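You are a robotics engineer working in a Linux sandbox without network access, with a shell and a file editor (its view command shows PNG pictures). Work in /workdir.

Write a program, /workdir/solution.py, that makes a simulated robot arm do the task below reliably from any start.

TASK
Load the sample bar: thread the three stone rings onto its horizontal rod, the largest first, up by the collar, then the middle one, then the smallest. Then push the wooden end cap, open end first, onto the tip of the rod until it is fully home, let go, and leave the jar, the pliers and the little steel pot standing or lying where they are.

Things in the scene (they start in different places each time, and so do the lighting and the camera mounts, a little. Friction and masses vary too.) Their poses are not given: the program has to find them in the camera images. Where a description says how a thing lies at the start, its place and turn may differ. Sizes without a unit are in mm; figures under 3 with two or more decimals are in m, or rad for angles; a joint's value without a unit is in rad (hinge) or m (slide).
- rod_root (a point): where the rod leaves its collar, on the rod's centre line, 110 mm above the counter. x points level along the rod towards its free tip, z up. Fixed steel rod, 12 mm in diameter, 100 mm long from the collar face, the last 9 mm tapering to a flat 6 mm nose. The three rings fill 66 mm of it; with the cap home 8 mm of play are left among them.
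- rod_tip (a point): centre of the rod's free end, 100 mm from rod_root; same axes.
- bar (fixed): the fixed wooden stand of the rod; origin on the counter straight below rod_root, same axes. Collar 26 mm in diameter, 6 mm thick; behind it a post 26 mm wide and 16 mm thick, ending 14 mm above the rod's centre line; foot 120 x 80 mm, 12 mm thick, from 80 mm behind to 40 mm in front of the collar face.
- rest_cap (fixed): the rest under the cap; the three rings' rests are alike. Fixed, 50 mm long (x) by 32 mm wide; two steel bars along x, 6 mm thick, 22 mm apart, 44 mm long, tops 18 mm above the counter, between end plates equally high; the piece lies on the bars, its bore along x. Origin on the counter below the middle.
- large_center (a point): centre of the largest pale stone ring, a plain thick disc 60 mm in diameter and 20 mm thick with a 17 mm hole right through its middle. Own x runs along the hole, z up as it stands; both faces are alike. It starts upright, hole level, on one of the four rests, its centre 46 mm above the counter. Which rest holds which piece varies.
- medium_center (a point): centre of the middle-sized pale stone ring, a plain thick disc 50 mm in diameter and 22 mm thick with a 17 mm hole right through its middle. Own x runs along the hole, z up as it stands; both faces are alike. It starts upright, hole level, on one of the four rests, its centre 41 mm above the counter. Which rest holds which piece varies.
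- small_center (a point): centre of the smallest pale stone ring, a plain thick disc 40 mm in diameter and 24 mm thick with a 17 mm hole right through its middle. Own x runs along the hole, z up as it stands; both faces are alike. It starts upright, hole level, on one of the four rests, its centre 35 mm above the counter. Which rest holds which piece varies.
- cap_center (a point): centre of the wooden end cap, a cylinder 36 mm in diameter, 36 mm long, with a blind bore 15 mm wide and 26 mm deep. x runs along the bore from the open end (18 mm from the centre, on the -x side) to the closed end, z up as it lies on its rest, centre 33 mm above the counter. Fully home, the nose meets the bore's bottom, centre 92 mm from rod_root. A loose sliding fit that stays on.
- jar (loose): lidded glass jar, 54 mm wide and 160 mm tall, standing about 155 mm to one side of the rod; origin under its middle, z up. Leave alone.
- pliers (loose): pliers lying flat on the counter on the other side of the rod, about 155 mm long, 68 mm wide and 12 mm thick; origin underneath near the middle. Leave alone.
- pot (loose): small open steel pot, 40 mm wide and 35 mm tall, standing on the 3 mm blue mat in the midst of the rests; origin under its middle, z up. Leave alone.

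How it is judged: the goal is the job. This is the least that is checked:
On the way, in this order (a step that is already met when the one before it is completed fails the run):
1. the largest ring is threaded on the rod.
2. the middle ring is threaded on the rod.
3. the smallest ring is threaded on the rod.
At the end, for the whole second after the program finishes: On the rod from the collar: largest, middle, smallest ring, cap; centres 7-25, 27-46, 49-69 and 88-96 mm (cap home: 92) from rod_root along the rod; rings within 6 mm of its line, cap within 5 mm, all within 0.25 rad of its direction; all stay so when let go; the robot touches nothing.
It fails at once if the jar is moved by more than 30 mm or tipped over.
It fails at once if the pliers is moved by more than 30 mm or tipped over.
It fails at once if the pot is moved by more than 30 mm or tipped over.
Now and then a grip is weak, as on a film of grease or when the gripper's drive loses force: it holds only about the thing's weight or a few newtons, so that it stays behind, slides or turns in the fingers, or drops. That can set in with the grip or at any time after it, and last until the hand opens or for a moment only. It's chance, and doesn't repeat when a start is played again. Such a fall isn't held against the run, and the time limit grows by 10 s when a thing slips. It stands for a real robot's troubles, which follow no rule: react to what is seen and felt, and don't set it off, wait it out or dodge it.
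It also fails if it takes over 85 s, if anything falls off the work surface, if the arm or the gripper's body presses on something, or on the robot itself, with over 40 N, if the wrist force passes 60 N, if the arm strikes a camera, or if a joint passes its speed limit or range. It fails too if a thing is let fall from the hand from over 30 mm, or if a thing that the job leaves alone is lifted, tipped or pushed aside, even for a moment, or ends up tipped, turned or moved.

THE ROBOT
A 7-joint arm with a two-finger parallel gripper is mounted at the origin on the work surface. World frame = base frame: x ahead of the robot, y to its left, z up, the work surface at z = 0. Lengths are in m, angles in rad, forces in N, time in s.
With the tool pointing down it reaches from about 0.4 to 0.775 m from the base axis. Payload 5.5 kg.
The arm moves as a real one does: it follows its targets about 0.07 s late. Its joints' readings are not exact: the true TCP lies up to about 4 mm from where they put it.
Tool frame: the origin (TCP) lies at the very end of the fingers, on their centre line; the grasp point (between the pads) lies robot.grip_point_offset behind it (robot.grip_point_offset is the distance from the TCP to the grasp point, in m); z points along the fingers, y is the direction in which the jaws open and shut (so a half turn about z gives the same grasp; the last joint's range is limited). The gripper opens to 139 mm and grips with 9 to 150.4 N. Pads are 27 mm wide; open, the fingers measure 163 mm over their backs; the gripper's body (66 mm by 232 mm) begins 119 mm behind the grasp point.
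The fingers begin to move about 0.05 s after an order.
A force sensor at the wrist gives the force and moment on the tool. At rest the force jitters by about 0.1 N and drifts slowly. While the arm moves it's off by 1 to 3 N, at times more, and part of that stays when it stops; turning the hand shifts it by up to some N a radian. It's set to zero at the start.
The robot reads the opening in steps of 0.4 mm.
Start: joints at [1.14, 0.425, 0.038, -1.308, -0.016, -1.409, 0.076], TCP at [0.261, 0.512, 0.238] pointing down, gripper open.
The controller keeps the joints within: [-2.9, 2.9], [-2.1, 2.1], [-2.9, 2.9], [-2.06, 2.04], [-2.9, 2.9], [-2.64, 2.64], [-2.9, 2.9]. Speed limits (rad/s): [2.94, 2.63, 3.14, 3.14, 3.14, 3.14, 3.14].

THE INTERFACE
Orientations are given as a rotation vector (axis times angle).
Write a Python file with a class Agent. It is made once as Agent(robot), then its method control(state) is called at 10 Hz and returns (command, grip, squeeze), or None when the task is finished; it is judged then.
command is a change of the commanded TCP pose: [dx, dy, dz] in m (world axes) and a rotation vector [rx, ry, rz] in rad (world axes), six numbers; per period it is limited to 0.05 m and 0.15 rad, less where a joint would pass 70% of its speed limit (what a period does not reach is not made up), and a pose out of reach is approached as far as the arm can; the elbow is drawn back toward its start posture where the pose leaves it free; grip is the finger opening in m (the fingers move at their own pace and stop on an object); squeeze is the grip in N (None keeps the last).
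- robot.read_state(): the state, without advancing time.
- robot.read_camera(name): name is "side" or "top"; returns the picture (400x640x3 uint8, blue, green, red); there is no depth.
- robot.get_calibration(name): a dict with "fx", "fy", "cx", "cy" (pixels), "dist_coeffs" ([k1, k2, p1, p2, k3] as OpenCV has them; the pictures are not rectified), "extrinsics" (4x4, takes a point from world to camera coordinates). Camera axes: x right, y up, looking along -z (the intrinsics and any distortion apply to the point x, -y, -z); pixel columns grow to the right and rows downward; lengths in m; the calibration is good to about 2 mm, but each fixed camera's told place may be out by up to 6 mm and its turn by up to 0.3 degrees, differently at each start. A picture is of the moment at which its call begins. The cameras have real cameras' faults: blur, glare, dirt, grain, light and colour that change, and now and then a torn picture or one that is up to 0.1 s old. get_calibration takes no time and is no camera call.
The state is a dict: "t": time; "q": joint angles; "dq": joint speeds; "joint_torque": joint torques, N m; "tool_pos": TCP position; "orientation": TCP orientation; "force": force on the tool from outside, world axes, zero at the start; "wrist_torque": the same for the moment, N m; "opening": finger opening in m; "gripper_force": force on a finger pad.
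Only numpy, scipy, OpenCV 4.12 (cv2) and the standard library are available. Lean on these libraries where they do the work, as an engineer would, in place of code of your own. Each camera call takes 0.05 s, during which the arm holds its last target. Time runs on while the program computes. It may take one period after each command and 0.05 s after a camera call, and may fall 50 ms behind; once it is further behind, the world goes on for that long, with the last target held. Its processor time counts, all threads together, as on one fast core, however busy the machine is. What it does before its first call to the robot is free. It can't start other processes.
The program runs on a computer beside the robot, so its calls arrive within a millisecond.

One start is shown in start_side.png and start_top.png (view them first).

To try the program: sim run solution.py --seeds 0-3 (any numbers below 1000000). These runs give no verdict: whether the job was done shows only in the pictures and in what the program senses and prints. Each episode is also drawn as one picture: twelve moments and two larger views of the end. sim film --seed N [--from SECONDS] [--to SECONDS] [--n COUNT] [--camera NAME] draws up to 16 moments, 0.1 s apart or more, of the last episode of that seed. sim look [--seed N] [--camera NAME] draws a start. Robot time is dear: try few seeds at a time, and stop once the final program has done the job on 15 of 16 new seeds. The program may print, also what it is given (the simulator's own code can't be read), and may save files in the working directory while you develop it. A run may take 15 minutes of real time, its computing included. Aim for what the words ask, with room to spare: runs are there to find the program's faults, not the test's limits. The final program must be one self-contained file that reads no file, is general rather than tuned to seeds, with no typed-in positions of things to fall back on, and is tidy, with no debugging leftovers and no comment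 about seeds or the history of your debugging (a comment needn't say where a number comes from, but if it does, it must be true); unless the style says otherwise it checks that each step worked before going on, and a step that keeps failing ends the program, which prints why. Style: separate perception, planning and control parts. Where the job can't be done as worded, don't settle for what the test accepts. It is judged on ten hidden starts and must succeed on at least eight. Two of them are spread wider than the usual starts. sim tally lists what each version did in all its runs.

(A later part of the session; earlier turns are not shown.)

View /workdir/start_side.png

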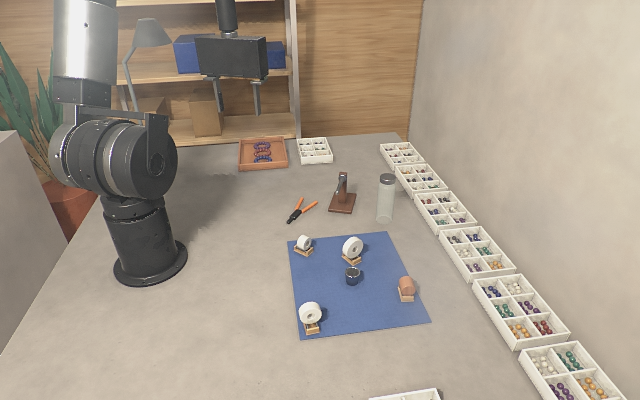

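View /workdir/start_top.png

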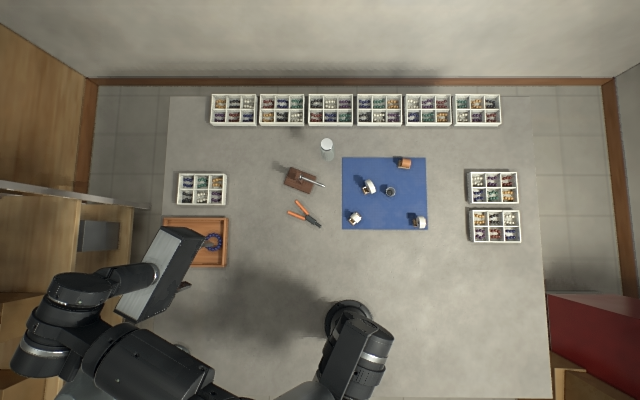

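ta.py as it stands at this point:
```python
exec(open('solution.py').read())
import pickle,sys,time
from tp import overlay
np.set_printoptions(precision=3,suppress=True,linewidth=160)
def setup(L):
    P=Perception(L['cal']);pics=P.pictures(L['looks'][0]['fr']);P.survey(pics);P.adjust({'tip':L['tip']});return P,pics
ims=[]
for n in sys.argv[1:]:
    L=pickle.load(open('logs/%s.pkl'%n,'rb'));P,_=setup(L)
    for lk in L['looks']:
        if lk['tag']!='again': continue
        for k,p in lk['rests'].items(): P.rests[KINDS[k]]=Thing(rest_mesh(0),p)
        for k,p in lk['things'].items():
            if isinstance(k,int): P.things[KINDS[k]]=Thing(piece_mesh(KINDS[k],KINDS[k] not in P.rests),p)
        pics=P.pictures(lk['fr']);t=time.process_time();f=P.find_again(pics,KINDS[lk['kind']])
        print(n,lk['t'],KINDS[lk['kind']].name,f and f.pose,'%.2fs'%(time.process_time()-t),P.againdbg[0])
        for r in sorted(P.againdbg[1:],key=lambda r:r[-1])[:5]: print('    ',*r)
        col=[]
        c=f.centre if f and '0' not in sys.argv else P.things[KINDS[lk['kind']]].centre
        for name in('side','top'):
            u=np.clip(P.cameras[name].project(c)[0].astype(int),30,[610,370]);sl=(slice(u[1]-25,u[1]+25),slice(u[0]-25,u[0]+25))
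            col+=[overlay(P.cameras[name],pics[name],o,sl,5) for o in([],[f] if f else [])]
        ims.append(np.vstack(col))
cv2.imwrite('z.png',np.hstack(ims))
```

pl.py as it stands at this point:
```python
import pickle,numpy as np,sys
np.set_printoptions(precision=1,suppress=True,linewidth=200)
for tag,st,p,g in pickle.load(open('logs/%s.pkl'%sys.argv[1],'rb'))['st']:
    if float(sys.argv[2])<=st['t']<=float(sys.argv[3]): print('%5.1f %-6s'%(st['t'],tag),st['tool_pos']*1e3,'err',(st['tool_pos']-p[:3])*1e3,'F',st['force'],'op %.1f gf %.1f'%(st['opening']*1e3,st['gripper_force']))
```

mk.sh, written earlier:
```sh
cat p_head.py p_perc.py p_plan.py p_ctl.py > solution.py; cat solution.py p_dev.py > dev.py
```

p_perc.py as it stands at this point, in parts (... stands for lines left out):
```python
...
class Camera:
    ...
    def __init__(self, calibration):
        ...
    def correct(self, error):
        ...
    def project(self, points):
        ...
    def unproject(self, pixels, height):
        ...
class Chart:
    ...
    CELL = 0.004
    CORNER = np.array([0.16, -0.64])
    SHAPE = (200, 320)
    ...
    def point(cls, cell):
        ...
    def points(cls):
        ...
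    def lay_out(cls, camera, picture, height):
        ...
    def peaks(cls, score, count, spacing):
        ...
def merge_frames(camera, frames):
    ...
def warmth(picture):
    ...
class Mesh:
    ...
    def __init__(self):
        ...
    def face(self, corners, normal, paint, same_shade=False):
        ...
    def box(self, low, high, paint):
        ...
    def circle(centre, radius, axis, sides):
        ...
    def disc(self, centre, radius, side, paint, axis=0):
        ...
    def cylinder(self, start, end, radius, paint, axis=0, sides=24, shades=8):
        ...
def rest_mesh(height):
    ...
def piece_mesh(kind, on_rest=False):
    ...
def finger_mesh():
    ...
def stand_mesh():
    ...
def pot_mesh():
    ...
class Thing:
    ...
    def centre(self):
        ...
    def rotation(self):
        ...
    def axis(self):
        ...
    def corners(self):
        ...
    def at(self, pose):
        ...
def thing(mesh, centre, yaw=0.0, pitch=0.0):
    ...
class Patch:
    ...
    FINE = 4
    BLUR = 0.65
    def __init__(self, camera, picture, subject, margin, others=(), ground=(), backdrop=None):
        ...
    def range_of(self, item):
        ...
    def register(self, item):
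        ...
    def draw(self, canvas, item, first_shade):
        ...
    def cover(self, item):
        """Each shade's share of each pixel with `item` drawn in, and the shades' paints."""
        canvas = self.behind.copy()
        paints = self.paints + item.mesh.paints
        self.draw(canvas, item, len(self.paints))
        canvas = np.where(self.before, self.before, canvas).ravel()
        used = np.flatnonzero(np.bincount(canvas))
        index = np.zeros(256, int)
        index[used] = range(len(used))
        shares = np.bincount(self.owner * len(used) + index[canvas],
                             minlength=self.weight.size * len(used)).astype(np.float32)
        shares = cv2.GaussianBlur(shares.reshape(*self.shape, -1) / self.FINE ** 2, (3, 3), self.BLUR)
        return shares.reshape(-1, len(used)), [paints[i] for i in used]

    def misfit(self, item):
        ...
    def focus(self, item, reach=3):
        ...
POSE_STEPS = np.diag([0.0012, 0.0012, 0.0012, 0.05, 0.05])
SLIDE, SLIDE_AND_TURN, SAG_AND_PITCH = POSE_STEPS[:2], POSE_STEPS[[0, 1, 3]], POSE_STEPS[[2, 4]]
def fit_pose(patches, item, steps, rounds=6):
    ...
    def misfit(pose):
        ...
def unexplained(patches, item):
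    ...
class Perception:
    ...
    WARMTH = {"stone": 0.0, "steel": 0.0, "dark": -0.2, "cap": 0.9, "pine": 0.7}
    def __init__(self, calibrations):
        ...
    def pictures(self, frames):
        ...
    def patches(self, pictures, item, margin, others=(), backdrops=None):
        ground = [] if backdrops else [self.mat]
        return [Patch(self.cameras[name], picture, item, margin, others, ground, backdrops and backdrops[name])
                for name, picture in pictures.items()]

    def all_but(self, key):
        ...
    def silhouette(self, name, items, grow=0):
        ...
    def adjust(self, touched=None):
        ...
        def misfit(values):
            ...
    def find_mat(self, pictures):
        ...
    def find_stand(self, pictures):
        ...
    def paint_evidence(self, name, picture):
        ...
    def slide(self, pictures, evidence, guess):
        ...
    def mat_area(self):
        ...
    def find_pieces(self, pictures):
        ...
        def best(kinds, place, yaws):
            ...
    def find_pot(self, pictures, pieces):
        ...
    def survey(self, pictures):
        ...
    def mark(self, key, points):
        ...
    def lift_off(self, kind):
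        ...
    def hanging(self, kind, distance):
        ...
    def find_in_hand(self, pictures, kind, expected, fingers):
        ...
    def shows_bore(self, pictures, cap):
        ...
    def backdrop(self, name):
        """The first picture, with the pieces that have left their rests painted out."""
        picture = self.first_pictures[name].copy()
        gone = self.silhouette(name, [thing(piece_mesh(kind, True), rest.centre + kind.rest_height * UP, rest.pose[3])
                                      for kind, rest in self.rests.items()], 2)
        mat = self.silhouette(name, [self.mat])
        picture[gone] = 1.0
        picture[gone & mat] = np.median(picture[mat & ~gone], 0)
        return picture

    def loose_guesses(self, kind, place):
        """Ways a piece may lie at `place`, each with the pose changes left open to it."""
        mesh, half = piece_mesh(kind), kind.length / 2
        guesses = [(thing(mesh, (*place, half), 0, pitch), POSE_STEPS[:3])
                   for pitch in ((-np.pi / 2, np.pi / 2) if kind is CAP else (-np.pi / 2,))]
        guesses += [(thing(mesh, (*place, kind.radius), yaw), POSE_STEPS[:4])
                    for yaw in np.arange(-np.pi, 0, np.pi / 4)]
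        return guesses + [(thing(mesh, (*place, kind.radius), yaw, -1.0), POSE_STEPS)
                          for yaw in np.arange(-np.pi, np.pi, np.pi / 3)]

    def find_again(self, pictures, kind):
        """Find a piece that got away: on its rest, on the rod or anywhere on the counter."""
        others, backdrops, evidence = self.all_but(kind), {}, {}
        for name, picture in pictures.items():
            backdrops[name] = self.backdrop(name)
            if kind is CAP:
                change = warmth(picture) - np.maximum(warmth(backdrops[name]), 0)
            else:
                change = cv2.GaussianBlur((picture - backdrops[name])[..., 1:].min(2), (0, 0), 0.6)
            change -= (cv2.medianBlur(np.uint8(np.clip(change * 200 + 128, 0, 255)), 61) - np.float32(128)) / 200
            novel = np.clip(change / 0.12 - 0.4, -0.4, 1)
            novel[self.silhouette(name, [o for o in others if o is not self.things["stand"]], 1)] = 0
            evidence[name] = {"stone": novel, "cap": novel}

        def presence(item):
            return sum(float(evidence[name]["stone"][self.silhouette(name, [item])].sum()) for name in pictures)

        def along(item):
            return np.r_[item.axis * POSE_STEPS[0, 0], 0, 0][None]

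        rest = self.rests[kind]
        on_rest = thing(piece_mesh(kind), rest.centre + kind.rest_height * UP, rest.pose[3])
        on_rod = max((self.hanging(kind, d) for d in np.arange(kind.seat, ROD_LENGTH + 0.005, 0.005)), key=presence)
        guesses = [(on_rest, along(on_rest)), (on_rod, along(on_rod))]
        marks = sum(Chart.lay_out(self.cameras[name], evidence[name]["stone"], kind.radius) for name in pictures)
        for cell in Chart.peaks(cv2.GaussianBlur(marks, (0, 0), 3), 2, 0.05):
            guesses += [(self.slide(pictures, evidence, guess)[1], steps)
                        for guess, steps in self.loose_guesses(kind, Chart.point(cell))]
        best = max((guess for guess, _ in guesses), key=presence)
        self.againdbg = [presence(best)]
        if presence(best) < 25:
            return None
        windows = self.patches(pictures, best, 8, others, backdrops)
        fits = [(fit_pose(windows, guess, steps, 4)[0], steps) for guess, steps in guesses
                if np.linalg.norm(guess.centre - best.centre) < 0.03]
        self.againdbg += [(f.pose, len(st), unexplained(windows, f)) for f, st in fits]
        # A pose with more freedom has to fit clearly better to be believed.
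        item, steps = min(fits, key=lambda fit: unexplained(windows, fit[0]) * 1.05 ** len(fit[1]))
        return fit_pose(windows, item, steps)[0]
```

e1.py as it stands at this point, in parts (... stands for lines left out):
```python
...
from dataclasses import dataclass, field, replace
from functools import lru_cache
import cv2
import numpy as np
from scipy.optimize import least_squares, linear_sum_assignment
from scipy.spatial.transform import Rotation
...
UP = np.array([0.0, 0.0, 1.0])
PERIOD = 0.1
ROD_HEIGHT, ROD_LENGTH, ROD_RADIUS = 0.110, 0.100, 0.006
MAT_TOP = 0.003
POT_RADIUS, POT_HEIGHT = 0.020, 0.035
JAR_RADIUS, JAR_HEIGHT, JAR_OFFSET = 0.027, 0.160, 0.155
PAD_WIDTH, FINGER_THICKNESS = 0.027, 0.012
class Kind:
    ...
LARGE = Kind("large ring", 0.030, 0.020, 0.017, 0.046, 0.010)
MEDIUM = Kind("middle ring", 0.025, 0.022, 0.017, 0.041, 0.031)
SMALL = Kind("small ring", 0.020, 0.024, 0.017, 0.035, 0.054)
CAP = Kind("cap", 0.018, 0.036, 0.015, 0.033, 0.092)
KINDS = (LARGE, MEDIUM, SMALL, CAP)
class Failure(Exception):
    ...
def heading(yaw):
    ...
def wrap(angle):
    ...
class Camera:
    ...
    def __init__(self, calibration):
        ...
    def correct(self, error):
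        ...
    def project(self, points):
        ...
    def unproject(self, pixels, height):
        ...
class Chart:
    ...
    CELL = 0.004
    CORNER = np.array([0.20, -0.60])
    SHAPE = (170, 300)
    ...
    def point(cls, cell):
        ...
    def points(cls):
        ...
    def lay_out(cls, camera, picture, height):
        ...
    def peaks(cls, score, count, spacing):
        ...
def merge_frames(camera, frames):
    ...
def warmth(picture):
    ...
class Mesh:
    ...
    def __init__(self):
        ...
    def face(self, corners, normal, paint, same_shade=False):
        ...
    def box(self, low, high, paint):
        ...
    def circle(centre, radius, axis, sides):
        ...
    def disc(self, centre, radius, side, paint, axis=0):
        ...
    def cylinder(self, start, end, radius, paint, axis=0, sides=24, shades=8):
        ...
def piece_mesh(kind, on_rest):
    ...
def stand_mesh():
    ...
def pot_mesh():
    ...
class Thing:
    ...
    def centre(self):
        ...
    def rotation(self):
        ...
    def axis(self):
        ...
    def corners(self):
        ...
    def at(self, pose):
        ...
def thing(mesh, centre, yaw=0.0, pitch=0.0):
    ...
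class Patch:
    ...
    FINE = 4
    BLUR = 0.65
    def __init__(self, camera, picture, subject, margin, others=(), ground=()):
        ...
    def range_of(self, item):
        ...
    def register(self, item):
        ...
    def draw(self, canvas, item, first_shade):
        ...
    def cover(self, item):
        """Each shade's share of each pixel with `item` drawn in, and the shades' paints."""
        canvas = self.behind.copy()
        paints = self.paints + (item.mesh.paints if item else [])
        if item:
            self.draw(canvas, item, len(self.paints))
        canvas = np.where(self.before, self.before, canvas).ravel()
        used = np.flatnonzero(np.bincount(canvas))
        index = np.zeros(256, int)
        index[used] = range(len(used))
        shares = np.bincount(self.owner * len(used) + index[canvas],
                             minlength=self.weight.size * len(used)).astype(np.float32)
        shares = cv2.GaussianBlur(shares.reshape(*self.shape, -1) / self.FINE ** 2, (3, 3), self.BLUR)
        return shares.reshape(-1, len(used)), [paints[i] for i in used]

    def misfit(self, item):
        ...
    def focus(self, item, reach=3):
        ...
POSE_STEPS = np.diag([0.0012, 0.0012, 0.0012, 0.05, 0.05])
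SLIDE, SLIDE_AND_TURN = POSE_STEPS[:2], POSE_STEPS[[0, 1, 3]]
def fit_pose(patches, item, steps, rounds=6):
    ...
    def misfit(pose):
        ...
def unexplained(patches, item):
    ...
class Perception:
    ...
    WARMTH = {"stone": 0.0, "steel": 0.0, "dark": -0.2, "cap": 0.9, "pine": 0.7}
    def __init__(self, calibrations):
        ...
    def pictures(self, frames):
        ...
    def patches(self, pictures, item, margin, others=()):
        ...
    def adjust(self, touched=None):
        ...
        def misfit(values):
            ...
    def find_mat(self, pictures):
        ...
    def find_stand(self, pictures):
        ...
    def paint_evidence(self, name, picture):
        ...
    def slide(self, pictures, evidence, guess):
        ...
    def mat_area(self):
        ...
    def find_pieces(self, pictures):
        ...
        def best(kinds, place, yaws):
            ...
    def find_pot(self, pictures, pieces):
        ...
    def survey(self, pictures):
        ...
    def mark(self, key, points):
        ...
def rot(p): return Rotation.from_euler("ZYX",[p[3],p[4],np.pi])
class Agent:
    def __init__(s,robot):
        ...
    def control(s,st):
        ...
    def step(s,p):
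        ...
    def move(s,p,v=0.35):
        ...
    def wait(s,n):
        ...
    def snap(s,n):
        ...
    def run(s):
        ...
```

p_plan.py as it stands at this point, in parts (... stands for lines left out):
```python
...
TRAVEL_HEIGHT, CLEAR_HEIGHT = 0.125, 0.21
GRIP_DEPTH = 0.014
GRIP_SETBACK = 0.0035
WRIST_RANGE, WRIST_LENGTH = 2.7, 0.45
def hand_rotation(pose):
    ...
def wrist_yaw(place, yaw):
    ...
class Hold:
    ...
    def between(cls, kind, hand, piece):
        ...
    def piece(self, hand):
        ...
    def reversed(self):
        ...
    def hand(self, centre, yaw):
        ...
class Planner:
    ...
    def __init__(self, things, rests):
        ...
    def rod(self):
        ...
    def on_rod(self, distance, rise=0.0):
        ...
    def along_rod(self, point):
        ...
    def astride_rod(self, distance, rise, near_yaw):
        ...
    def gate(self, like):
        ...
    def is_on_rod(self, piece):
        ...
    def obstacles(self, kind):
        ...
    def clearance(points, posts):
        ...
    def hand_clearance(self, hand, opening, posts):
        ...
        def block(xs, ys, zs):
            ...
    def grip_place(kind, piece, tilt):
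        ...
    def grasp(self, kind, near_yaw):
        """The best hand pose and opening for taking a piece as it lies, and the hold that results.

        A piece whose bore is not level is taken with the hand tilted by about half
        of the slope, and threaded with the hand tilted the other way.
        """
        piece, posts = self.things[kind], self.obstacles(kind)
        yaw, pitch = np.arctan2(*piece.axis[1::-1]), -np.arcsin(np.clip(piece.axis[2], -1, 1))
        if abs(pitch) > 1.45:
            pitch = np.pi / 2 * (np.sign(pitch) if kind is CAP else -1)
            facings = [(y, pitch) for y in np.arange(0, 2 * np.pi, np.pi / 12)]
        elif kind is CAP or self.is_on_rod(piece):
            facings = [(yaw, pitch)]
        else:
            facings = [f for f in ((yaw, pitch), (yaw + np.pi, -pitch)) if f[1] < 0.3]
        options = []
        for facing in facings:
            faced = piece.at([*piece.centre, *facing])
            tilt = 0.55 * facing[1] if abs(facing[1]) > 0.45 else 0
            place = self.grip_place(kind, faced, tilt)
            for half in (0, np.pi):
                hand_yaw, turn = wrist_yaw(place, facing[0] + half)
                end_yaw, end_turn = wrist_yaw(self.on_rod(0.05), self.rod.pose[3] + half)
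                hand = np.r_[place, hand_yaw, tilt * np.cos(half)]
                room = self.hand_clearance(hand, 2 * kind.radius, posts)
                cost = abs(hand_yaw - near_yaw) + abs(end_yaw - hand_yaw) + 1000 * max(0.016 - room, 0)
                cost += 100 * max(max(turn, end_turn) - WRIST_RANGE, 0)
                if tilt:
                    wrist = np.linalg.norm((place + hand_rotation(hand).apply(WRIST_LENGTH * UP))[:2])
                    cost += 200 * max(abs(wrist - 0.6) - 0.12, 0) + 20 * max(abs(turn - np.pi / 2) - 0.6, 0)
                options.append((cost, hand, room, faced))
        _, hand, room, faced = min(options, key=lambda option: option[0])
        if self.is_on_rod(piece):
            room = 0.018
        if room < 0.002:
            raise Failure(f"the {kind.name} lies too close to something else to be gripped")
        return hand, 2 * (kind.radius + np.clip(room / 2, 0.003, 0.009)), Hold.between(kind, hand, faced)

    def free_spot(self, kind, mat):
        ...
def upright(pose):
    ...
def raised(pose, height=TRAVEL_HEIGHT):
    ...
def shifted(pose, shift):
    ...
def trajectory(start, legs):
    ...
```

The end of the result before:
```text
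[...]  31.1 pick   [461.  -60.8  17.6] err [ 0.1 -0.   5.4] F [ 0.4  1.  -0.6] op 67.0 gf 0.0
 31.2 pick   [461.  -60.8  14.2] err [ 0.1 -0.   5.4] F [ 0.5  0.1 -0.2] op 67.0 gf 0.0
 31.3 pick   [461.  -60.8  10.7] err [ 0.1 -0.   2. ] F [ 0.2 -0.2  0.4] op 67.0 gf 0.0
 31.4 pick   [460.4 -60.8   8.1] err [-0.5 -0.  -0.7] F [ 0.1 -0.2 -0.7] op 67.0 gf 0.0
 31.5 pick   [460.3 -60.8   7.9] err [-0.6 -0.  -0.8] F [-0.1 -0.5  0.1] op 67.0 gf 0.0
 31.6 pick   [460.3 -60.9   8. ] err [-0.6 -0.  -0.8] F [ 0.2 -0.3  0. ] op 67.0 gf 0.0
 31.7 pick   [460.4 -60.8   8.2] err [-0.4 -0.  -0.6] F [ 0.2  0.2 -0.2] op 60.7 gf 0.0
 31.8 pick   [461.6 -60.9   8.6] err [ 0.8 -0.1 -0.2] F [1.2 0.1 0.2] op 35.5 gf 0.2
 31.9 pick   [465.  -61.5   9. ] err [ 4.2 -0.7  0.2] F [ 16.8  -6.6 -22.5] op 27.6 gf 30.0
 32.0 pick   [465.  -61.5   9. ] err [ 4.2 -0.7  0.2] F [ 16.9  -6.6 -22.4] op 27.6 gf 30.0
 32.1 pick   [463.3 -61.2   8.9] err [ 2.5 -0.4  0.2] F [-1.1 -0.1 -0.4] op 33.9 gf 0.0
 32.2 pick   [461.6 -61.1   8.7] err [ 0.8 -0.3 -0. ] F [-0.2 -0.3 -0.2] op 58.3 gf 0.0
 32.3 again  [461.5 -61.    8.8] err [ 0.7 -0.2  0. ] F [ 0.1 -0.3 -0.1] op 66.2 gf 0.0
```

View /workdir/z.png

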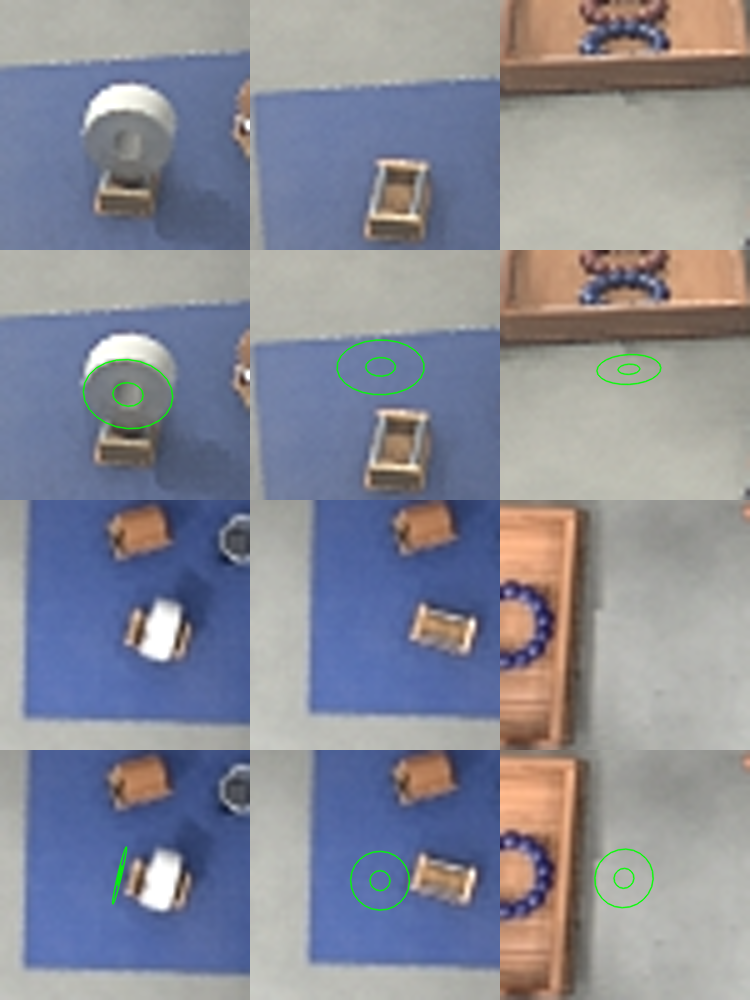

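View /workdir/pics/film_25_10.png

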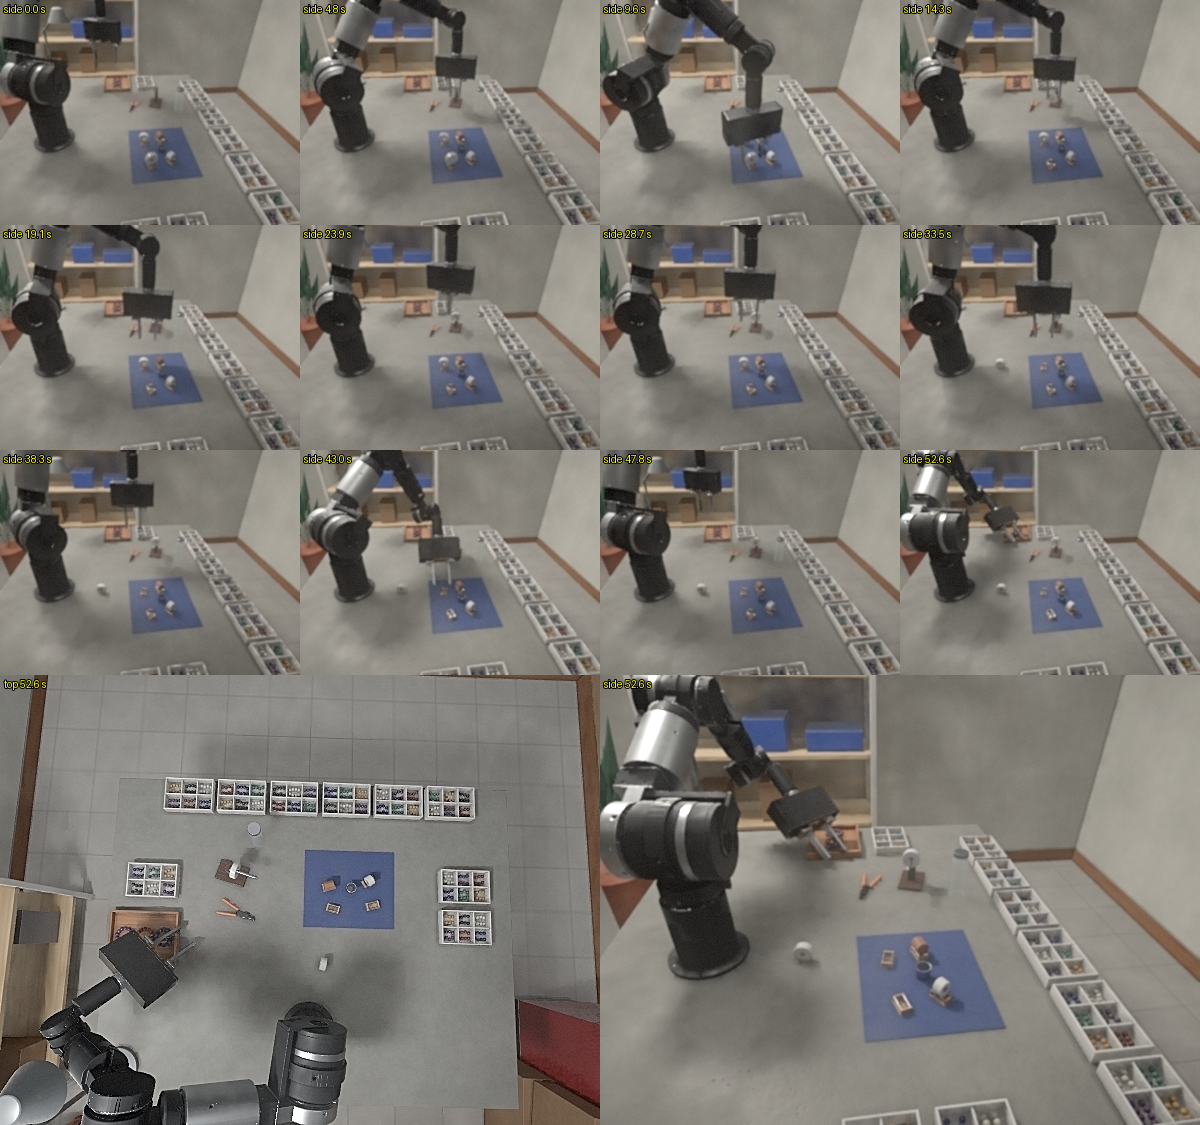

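```bash
cd /workdir; python3 - <<'E'
s=open('p_perc.py').read()
s=s.replace('''        paints = self.paints + item.mesh.paints
        self.draw(canvas, item, len(self.paints))
''','''        paints = self.paints + (item.mesh.paints if item else [])
        if item:
            self.draw(canvas, item, len(self.paints))
''')
s=s.replace('''        ground = [] if backdrops else [self.mat]
''','''        stand = [other for other in others if other.mesh is stand_mesh()]
        ground = stand if backdrops else [self.mat, *stand]
        others = [other for other in others if other.mesh is not stand_mesh()]
''')
s=s.replace('''        picture[gone] = 1.0
        picture[gone & mat] = np.median(picture[mat & ~gone], 0)
        return picture
''','''        for ground in (mat, ~mat):
            known = np.float32(ground & ~gone)[..., None]
            sums = cv2.blur(np.dstack([picture * known, known]), (31, 31))[gone & ground]
            picture[gone & ground] = sums[:, :3] / np.maximum(sums[:, 3:], 1e-6)
        return picture

    def novelty(self, name, picture, backdrop, kind):
        """From 0 to 1, how much each pixel has changed to the colour of the piece."""
        if kind is CAP:
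            change = (warmth(picture) - np.maximum(warmth(backdrop), 0)) / 0.2
            lookalikes = self.rests.values()
        else:
            gain = (picture - backdrop)[..., 1] / np.maximum(1.3 - backdrop[..., 1], 0.3)
            change = cv2.GaussianBlur(gain, (0, 0), 0.6) * (warmth(picture) < 0.12)
            lookalikes = [self.things[k] for k in KINDS if k is not kind]
        usual = cv2.medianBlur(np.uint8(np.clip(change * 100 + 128, 0, 255)), 61)
        change = np.clip(change - np.maximum(usual - np.float32(128), 0) / 100, 0, 1)
        return change * ~self.silhouette(name, lookalikes)
''')
a=s.index('    def find_again')
s=s[:a]+'''    def find_again(self, pictures, kind):
        """Find a piece that got away, on its rest, on the rod or on the counter; None if unseen."""
        others = self.all_but(kind)
        backdrops = {name: self.backdrop(name) for name in pictures}
        novel = {name: self.novelty(name, pictures[name], backdrops[name], kind) for name in pictures}
        evidence = {name: dict.fromkeys(("stone", "cap"), n - 0.25) for name, n in novel.items()}

        def along_bore(item):
            return item, np.r_[item.axis * POSE_STEPS[0, 0], 0, 0][None]

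        rest = self.rests[kind]
        sites = [[along_bore(thing(piece_mesh(kind), rest.centre + kind.rest_height * UP + x * rest.axis, rest.pose[3]))
                  for x in (-0.006, 0, 0.006)],
                 [along_bore(self.hanging(kind, d)) for d in np.arange(kind.seat, ROD_LENGTH + 0.008, 0.006)]]
        marks = [cv2.GaussianBlur(Chart.lay_out(self.cameras[name], n, kind.radius), (0, 0), 3)
                 for name, n in novel.items()]
        for cell in Chart.peaks(np.prod(np.add(marks, 0.05), 0), 3, 0.05):
            sites.append([(self.slide(pictures, evidence, guess)[1], steps)
                          for guess, steps in self.loose_guesses(kind, Chart.point(cell))])

        fits = []
        for site in sites:
            windows = self.patches(pictures, site[len(site) // 2][0], 12, others, backdrops)
            for guess, steps in sorted(site, key=lambda g: unexplained(windows, g[0]))[:1 if len(site[0][1]) == 1 else 3]:
                fit = fit_pose(windows, guess, steps, 3)[0]
                gains = [max(unexplained([w], None) - unexplained([w], fit), 0) for w in windows]
                colour = np.mean([novel[name][self.silhouette(name, [fit])].sum() for name in pictures])
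                if fit.centre[2] > kind.length / 2 - 0.006 and colour > 10:
                    fits.append((np.sqrt(np.prod(gains)), fit, steps))
        self.againdbg = [0] + [(f.pose, len(st), -g) for g, f, st in fits]
        if not fits:
            return None
        # A pose with more freedom has to fit clearly better to be believed.
        gain, item, steps = max(fits, key=lambda fit: fit[0] * 0.97 ** len(fit[2]))
        self.againdbg[0] = gain
        if gain < 0.5:
            return None
        return fit_pose(self.patches(pictures, item, 6, others, backdrops), item, steps)[0]


'''
open('p_perc.py','w').write(s)
s=open('p_plan.py').read()
s=s.replace('''        if self.is_on_rod(piece):
            room = 0.018
''','''        wrist = np.linalg.norm((hand[:3] + hand_rotation(hand).apply(WRIST_LENGTH * UP))[:2])
        if not 0.37 < wrist < 0.8:
            raise Failure(f"the {kind.name} lies out of reach")
        if self.is_on_rod(piece):
            room = 0.018
''')
open('p_plan.py','w').write(s)
E
sh mk.sh; OMP_NUM_THREADS=1 python3 ta.py 10
```

```text
10 25.8833 middle ring [ 0.459 -0.08   0.041 -1.814  0.   ] 1.18s 29.656844095104166
     [ 0.459 -0.079  0.041 -1.814  0.   ] 1 -29.656844095104166
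     [ 0.462 -0.058  0.023 -1.766  0.   ] 4 -18.992923102088334
     [ 0.462 -0.058  0.023 -1.906  0.   ] 4 -18.37900130495504
     [ 0.46  -0.059  0.025 -0.736  0.   ] 4 -15.346673944880132
     [ 0.351  0.429  0.022  2.054 -1.186] 5 -0.415754240129577
10 36.225 middle ring [ 0.244 -0.044  0.024 -1.75   0.   ] 1.21s 20.86876256583463
     [ 0.244 -0.044  0.024 -1.749  0.   ] 4 -20.86876256583463
     [ 0.241 -0.043  0.022 -1.927  0.   ] 4 -19.067404168695127
     [ 0.242 -0.039  0.02  -0.817  0.   ] 4 -14.918994167881424
     [ 0.332  0.433  0.009  0.    -1.571] 3 -0.18307595547546615
     [ 0.335  0.429  0.021  1.174 -0.973] 5 -0.17327212077768492
10 46.7667 middle ring [ 0.244 -0.044  0.024 -1.76   0.   ] 1.35s 20.177892806977948
     [ 0.244 -0.044  0.024 -1.757  0.   ] 4 -20.177892806977948
     [ 0.242 -0.044  0.022 -1.906  0.   ] 4 -19.220903295593967
     [ 0.24  -0.042  0.022 -0.908  0.   ] 4 -14.490954697754562
     [ 0.339  0.425  0.018  1.175 -0.947] 5 -0.24210770414566382
     [ 0.342  0.423  0.021  1.903 -0.987] 5 -0.21482145377198533
```

```bash
cd /workdir; python3 - <<'E'
s=open('p_perc.py').read()
a=s.index('    def loose_guesses');b=s.index('    def find_again')
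s=s[:a]+'''    def loose_guesses(self, kind, place):
        """Ways a piece may lie at `place`, each with the pose changes left open to it."""
        floors = [0.0]
        if any(np.linalg.norm(item.centre[:2] - place) < 0.07 for item in (self.things["stand"], *self.rests.values())):
            floors.append(0.015)
        mesh, guesses = piece_mesh(kind), []
        for floor in floors:
            guesses += [(thing(mesh, (*place, floor + kind.length / 2), 0, pitch), POSE_STEPS[:3])
                        for pitch in ((-np.pi / 2, np.pi / 2) if kind is CAP else (-np.pi / 2,))]
            guesses += [(thing(mesh, (*place, floor + kind.radius), yaw), POSE_STEPS[:4])
                        for yaw in np.arange(-np.pi, 0, np.pi / 4)]
        return guesses + [(thing(mesh, (*place, kind.radius), yaw, -1.0), POSE_STEPS)
                          for yaw in np.arange(-np.pi, np.pi, np.pi / 3)]

'''+s[b:]
s=s.replace("if gain < 0.5:","if gain < 1.2:")
open('p_perc.py','w').write(s)
E
sh mk.sh; echo '{"1":["stay"],"2":["midrod",0.085],"3":["reverse"]}' > faults.json; sim run dev.py --seeds 10-10;  echo '{"0":["lay","mat",0.03,0.8],"2":["turn",0.45]}' > faults.json; sim run dev.py --seeds 11-11
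```

```text
seed 10: ran (72.43 s, 1.93 s of it while the program computed)
  peaks (forces smoothed over 0.04 s; joint_speed as a share of its limit): {'wrist_N': 24.27, 'joint_speed': 0.51}
  printed:
      6.8 tip moved [-2.4644  2.2024  0.    ]
      12.4 inhand large ring 2.2579 4.6427
      16.1 stop large ring 0.0083 [-0.0009 -0.0004 -0.0012]
      19.8 INJECT ['stay']
    21.5 s: the middle ring slipped in the fingers.
      24.9 found [ 0.4591 -0.0794  0.041  -1.814   0.    ] 30.6051
      30.7 regrasp [ 0.4582 -0.0828  0.027   1.3276  0.    ] 0.05 [0.9709 0.0279 0.2447] [ 0.017   0.476  -0.1549 -1.8833  0.1003 -0.7877 -1.5193]
      32.7 inhand middle ring 2.5594 9.4709
      36.0 stop middle ring 0.0308 [-0.0009 -0.0006 -0.0013]
      42.5 inhand small ring 0.5936 3.5899
      42.5 INJECT ['midrod', 0.085]
    43.9 s: injected.
      46.6 found [ 0.5566  0.2177  0.1075 -1.879   0.    ] 14.0868
      51.7 regrasp [0.5555 0.2144 0.0935 1.2625 0.    ] 0.0398 [-0.0845  0.1614 -0.6582] [ 0.4346  0.5772 -0.0075 -1.4668  0.0047 -1.0981 -0.8363]
      53.2 INJECT ['reverse']
      60.9 inhand cap 4.7465 -11.0304
      65.4 inhand cap -0.2992 -2.4957
      65.4 bore 0.6265
      67.6 stop cap 0.0919 [-0.0005 -0.0009 -0.0009]
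      70.1 press 0.0019
    Done: the three rings and the cap were each felt home on the rod.
    log 11
seed 10 drawn, picture: /workdir/pics/film_26_10.png
1 run
seed 11: ran (43.93 s, 1.82 s of it while the program computed)
  peaks (forces smoothed over 0.04 s; joint_speed as a share of its limit): {'wrist_N': 51.88, 'joint_speed': 0.7}
  printed:
      6.7 tip moved [-1.4359  2.259   0.    ]
      10.2 INJECT ['lay', 'mat', 0.03, 0.8]
    15.2 s: the large ring slipped in the fingers.
      19.5 found [ 0.4365 -0.1837  0.0128  0.     -1.5708] 55.7969
      26.0 regrasp [ 0.4343 -0.1922  0.0171  1.309   0.8639] 0.0599 [ 0.076   0.0205 -1.7329] [ 0.4744  0.9115 -0.2554 -1.8189 -0.6182 -1.0211 -0.5516]
      31.2 inhand large ring 0.4234 17.3588
    31.2 s: the large ring has moved in the fingers.
      32.5 inhand large ring -4.5101 35.0688
    32.5 s: the large ring has moved in the fingers.
      34.0 inhand large ring 10.9125 16.1363
    34.0 s: the large ring has moved in the fingers.
      35.7 stop large ring 0.1181 [-0.0041 -0.0009 -0.0019]
      40.4 stop large ring 0.0142 [ 0.0017 -0.0045  0.0016]
    41.4 s: the hand ran into something.
    41.8 s: the hand ran into something.
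    42.2 s: the hand ran into something.
    42.6 s: the hand ran into something.
    Stopped: the middle ring is not home after 4 attempts.
    log 12
seed 11 drawn, picture: /workdir/pics/film_27_11.png
1 run
```

```bash
cd /workdir; cat > tv.py <<'E'
import pickle,sys,cv2,numpy as np
L=pickle.load(open('logs/%s.pkl'%sys.argv[1],'rb'))
ims=[cv2.resize(np.mean(lk['fr']['side'],0).astype('uint8')[70:250,280:440],None,fx=4,fy=4,interpolation=cv2.INTER_CUBIC) for lk in L['looks'] if lk['tag']=='thread'][:3]
print([(lk['t'],lk['hand']) for lk in L['looks']])
cv2.imwrite('z.png',np.hstack(ims))
E
python3 tv.py 12; python3 pl.py 12 37 43; python3 - <<'E'
import pickle,numpy as np
np.set_printoptions(precision=2,suppress=True,linewidth=200)
L=pickle.load(open('/workdir/logs/12.pkl','rb'))
lim=np.array([2.94,2.63,3.14,3.14,3.14,3.14,3.14])
for tag,st,p,g in L['st']:
    if (abs(st['dq'])/lim).max()>.5: print(st['t'],tag,st['q'],abs(st['dq'])/lim,p)
E
sim film --seed 11 --from 25 --to 43 --n 12
```

View /workdir/z.png

```text
[(0.0, array([2.60701749e-01, 5.12483523e-01, 2.38466025e-01, 1.10003413e+00,
       5.66726177e-05])), (19.5417, array([ 0.26126045,  0.51231228,  0.23938737,  1.0992772 , -0.0015084 ])), (31.225, array([ 0.50301106,  0.26850869,  0.10046875,  1.16485003, -0.70622593])), (32.525, array([ 0.50129102,  0.26473923,  0.10115405,  1.16299995, -0.41893067])), (34.025, array([0.50088652, 0.26520494, 0.10991071, 1.16509662, 0.19323611]))]
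 37.0 thread [501.2 265.2 106.7] err [-3.1 -3.9 -1.2] F [-3.3 -7.7  0.3] op 59.9 gf 30.0
 37.1 thread [503.  267.9 107.6] err [-2.2 -2.8 -0.5] F [ 0.7 -3.1  3.2] op 59.9 gf 30.0
 37.2 thread [503.7 269.5 107.9] err [-2.5 -2.8 -0.6] F [ 0.3 -4.6  5.6] op 59.9 gf 30.0
 37.3 thread [504.3 270.4 107.8] err [-2.8 -3.4 -1.3] F [-0.  -5.8  7.4] op 59.9 gf 30.0
 37.4 thread [505.2 271.6 108.2] err [-2.9 -3.7 -1.5] F [-0.1 -6.   8. ] op 59.9 gf 30.0
 37.5 thread [505.9 272.9 108.9] err [-3.  -4.1 -1. ] F [ -2.7 -10.2   4. ] op 59.9 gf 30.1
 37.6 thread [507.4 275.9 108.9] err [-2.5 -2.7 -1.4] F [ 1.8 -1.6  6.2] op 59.9 gf 30.0
 37.7 thread [508.2 277.8 109.2] err [-2.6 -2.3 -1.4] F [ 0.9 -2.1  4.5] op 59.9 gf 30.0
 37.8 thread [508.9 279.5 109.4] err [-2.7 -2.2 -1.4] F [ 0.7 -1.3  3.2] op 59.9 gf 30.0
 37.9 thread [509.6 281.  109.4] err [-4.1 -5.3 -1.5] F [ 0.7 -1.5  3.6] op 59.9 gf 30.0
 38.0 thread [510.8 283.5 110. ] err [-4.9 -7.3 -0.5] F [-1.6 -2.9 -3.6] op 59.9 gf 30.0
 38.1 thread [511.8 285.7 109.6] err [-4.9 -6.7  0.7] F [ -4.6 -16.2 -13.9] op 59.9 gf 30.0
 38.2 thread [514.1 289.6 107.4] err [-4.6 -7.3 -2.2] F [-1.3 -1.8  8.6] op 59.9 gf 30.0
 38.3 thread [515.1 292.4 107.3] err [-4.4 -6.2  0.6] F [ -6.8 -16.8 -24.2] op 59.9 gf 30.0
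 38.4 thread [516.7 295.8 106.2] err [-4.8 -7.4 -1.5] F [-1.9 -2.1 10.6] op 59.9 gf 30.0
 38.5 thread [518.6 298.7 105.9] err [-4.8 -9.  -2.1] F [-1.1 -1.8  5. ] op 59.9 gf 30.0
 38.6 thread [520.9 304.9 106.5] err [-4.6 -7.4 -1.3] F [-0.4  0.6 -2. ] op 59.9 gf 29.9
 38.7 thread [522.8 309.5 106.3] err [-4.6 -7.4 -1.4] F [-1.3 -1.6  1.4] op 59.9 gf 30.0
 38.8 thread [524.8 313.8 106.2] err [-4.6 -7.7 -1.6] F [-1.  -0.3  3.2] op 59.9 gf 30.0
 38.9 thread [526.7 318.6 106.3] err [-4.7 -7.5 -1.5] F [ 0.5 -0.6  1.6] op 59.9 gf 30.0
 39.0 thread [528.7 323.4 106.4] err [-4.7 -7.4 -1.5] F [ 0.  -1.1  1.3] op 59.9 gf 30.0
 39.1 thread [530.6 327.9 106.4] err [-4.7 -7.4 -1.5] F [ 0.  -1.4  2.2] op 59.9 gf 30.0
 39.2 thread [532.6 332.5 106.4] err [-4.7 -7.4 -1.4] F [-0.1 -0.3  1.3] op 59.9 gf 30.0
 39.3 thread [534.6 337.1 106.4] err [-4.6 -7.4 -1.4] F [ 0.2 -0.   1.2] op 59.9 gf 30.0
 39.4 thread [536.6 341.7 106.5] err [-4.6 -7.3 -1.4] F [-0.2 -0.8 -0.2] op 59.9 gf 30.0
 39.5 thread [538.6 346.4 106.6] err [-4.7 -7.3 -1.1] F [-0.1 -0.3 -1.8] op 59.9 gf 29.9
 39.6 thread [540.7 351.1 106.7] err [-3.3 -4.2 -0.6] F [-1.2 -0.2 -3.7] op 59.9 gf 29.9
 39.7 thread [542.  354.2 104.7] err [-2.9 -2.7 -3.8] F [ 2.7  1.5 13.2] op 59.9 gf 30.0
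 39.8 thread [542.5 355.  105.1] err [-3.1 -3.5 -3.5] F [-0.1 -0.5 -0.2] op 59.9 gf 29.9
 39.9 thread [543.4 356.4 107.5] err [-2.8 -3.8 -0.1] F [ -6.1 -10.3  -8. ] op 59.9 gf 30.0
 40.0 thread [543.7 356.7 107.4] err [-3.3 -5.2 -0.2] F [ -8.1 -11.9   1.6] op 59.9 gf 30.1
 40.1 thread [544.1 357.2 104.5] err [-3.7 -6.3 -3. ] F [ -3.3 -15.4   0.5] op 59.9 gf 30.1
 40.2 thread [543.6 358.1 103.3] err [0.4 0.9 0. ] F [ -6.1 -29.    0.1] op 59.9 gf 30.2
 40.3 thread [542.8 359.  109.7] err [-0.4  1.8  6.5] F [ -9.9 -29.2 -49.8] op 59.5 gf 29.9
 40.4 thread [544.3 354.2 104.4] err [-0.3 -2.4  1.1] F [-15.6   8.6  37.1] op 59.1 gf 30.3
 40.5 thread [540.4 351.7  95.3] err [-5.7 -4.2 -7.9] F [10.8 -8.9 35.7] op 59.1 gf 30.0
 40.6 thread [541.9 355.8  96.9] err [-5.7  0.5 -6.4] F [ 0.2  1.7 -1.3] op 59.1 gf 30.0
 40.7 thread [544.4 355.6  99.7] err [-4.6  0.9 -3.5] F [ 0.7  0.4 -0.9] op 59.1 gf 30.0
 40.8 thread [545.1 355.   99. ] err [-5.3  0.9 -4.3] F [-6.9  3.3 -4.2] op 59.1 gf 30.0
 40.9 thread [544.8 355.   99.7] err [ 1.6 -2.2 -3.5] F [-21.1   5.6 -19.8] op 59.1 gf 30.0
 41.0 thread [543.9 359.3  96.5] err [ 0.7  2.2 -6.7] F [ 2.2  3.3 -2.7] op 59.1 gf 30.0
 41.1 thread [542.5 353.9 101.8] err [-0.7 -3.3 -1.4] F [-15.2   1.6 -54.3] op 59.1 gf 30.0
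 41.2 thread [542.6 356.6 102.8] err [-0.5 -0.6 -0.5] F [ 0.2 -0.2 -0.1] op 65.4 gf 0.0
 41.3 pick   [542.1 357.2 101.6] err [ 2.   7.1 -2.7] F [-0.3  0.7  1.2] op 76.4 gf 0.0
 41.4 again  [539.1 355.9  95. ] err [0. 0. 0.] F [ 1.2  3.  -2.9] op 77.6 gf 0.0
 41.5 again  [537.2 347.3 100.5] err [-1.9 -8.6  5.5] F [-1.4 -2.8  0.4] op 78.0 gf 0.0
 41.6 again  [540.5 349.1 107.3] err [ 1.4 -6.8 12.3] F [ 1.1 -0.6  2.7] op 78.0 gf 0.0
 41.7 again  [539.5 350.1 103.5] err [ 0.4 -5.8  0.4] F [-0.2 -0.   0.1] op 78.0 gf 0.0
 41.8 again  [538.8 349.3 103.5] err [0. 0. 0.] F [-0.4 -0.1 -3. ] op 78.0 gf 0.0
 41.9 again  [539.5 349.2 108.8] err [ 0.6 -0.1  5.3] F [ 0.3 -0.   1.8] op 78.0 gf 0.0
 42.0 again  [539.2 349.4 108.8] err [0.3 0.2 5.3] F [-0.3  0.3 -0.1] op 78.0 gf 0.0
 42.1 again  [539.  349.5 109.3] err [ 0.1  0.2 -2.5] F [-0.1  0.6 -0.4] op 78.0 gf 0.0
 42.2 again  [538.7 348.6 113.5] err [0. 0. 0.] F [ 0.7  0.9 -2.4] op 78.0 gf 0.0
 42.3 again  [539.9 349.2 120.1] err [1.3 0.6 6.6] F [0.8 0.1 1.9] op 78.0 gf 0.0
 42.4 again  [539.3 349.5 119.5] err [0.7 0.9 6. ] F [0.3 0.4 0.1] op 78.0 gf 0.0
 42.5 again  [538.8 349.3 118.9] err [ 0.2  0.7 -2.8] F [ 0.3 -0.2 -0. ] op 78.0 gf 0.0
 42.6 again  [539.  348.5 122.4] err [0. 0. 0.] F [-0.5 -1.1 -1.4] op 78.0 gf 0.0
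11.8417 carry [-0.11  0.34 -0.14 -1.82 -0.14 -0.99 -1.54] [0.44 0.02 0.1  0.12 0.4  0.08 0.55] [ 0.43 -0.2   0.12  1.39  0.34]
11.9417 carry [ 0.02  0.35 -0.17 -1.85 -0.26 -0.97 -1.37] [0.45 0.09 0.1  0.1  0.38 0.02 0.55] [ 0.43 -0.2   0.12  1.39  0.46]
12.0417 carry [ 0.15  0.38 -0.2  -1.88 -0.37 -0.97 -1.2 ] [0.4  0.16 0.09 0.06 0.34 0.03 0.52] [ 0.43 -0.2   0.12  1.39  0.57]
16.3417 again [ 0.19  0.3  -0.26 -1.73 -0.32 -1.18 -1.32] [0.41 0.13 0.04 0.12 0.39 0.   0.53] [ 0.43 -0.2   0.21  1.39  0.17]
16.4417 again [ 0.06  0.28 -0.24 -1.69 -0.19 -1.19 -1.49] [0.45 0.04 0.05 0.15 0.43 0.06 0.55] [ 0.43 -0.2   0.21  1.38  0.07]
27.225 carry [ 0.19  0.42 -0.22 -1.83 -0.35 -1.03 -1.12] [0.4  0.23 0.09 0.01 0.33 0.08 0.51] [ 0.43 -0.19  0.12  1.31  0.2 ]
27.325 carry [ 0.06  0.37 -0.19 -1.82 -0.24 -1.01 -1.29] [0.46 0.14 0.1  0.06 0.4  0.02 0.57] [ 0.43 -0.19  0.12  1.31  0.09]
28.925 carry [ 0.29  0.27  0.03 -1.86  0.27 -0.85 -1.03] [0.38 0.2  0.02 0.26 0.54 0.24 0.68] [ 0.48  0.21  0.12  1.17 -0.48]
29.025 carry [ 0.17  0.23  0.04 -1.94  0.44 -0.8  -1.25] [0.38 0.09 0.04 0.18 0.54 0.1  0.7 ] [ 0.48  0.21  0.12  1.17 -0.6 ]
29.125 carry [ 0.06  0.22  0.05 -1.98  0.61 -0.78 -1.47] [0.33 0.02 0.01 0.13 0.52 0.   0.7 ] [ 0.48  0.22  0.12  1.17 -0.67]
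29.225 carry [-0.02  0.24  0.04 -2.02  0.76 -0.78 -1.67] [0.2  0.1  0.06 0.08 0.45 0.03 0.59] [ 0.49  0.23  0.12  1.17 -0.71]
31.725 thread [ 0.15  0.34 -0.04 -1.96  0.83 -0.73 -1.66] [0.38 0.03 0.09 0.17 0.49 0.02 0.68] [ 0.5   0.26  0.1   1.17 -0.44]
31.825 thread [ 0.26  0.34 -0.07 -1.91  0.69 -0.72 -1.46] [0.34 0.03 0.08 0.16 0.4  0.03 0.56] [ 0.5   0.27  0.1   1.17 -0.4 ]
33.025 thread [ 0.49  0.4  -0.14 -1.74  0.32 -0.86 -0.99] [0.32 0.19 0.06 0.33 0.44 0.32 0.57] [ 0.5   0.26  0.11  1.17 -0.04]
40.325 thread [ 0.7   1.26  0.58 -0.14 -0.73 -2.21 -0.46] [0.14 0.24 0.53 0.63 0.41 0.14 0.28] [0.54 0.36 0.1  1.17 0.49]
picture: /workdir/pics/part_0_11.png
```

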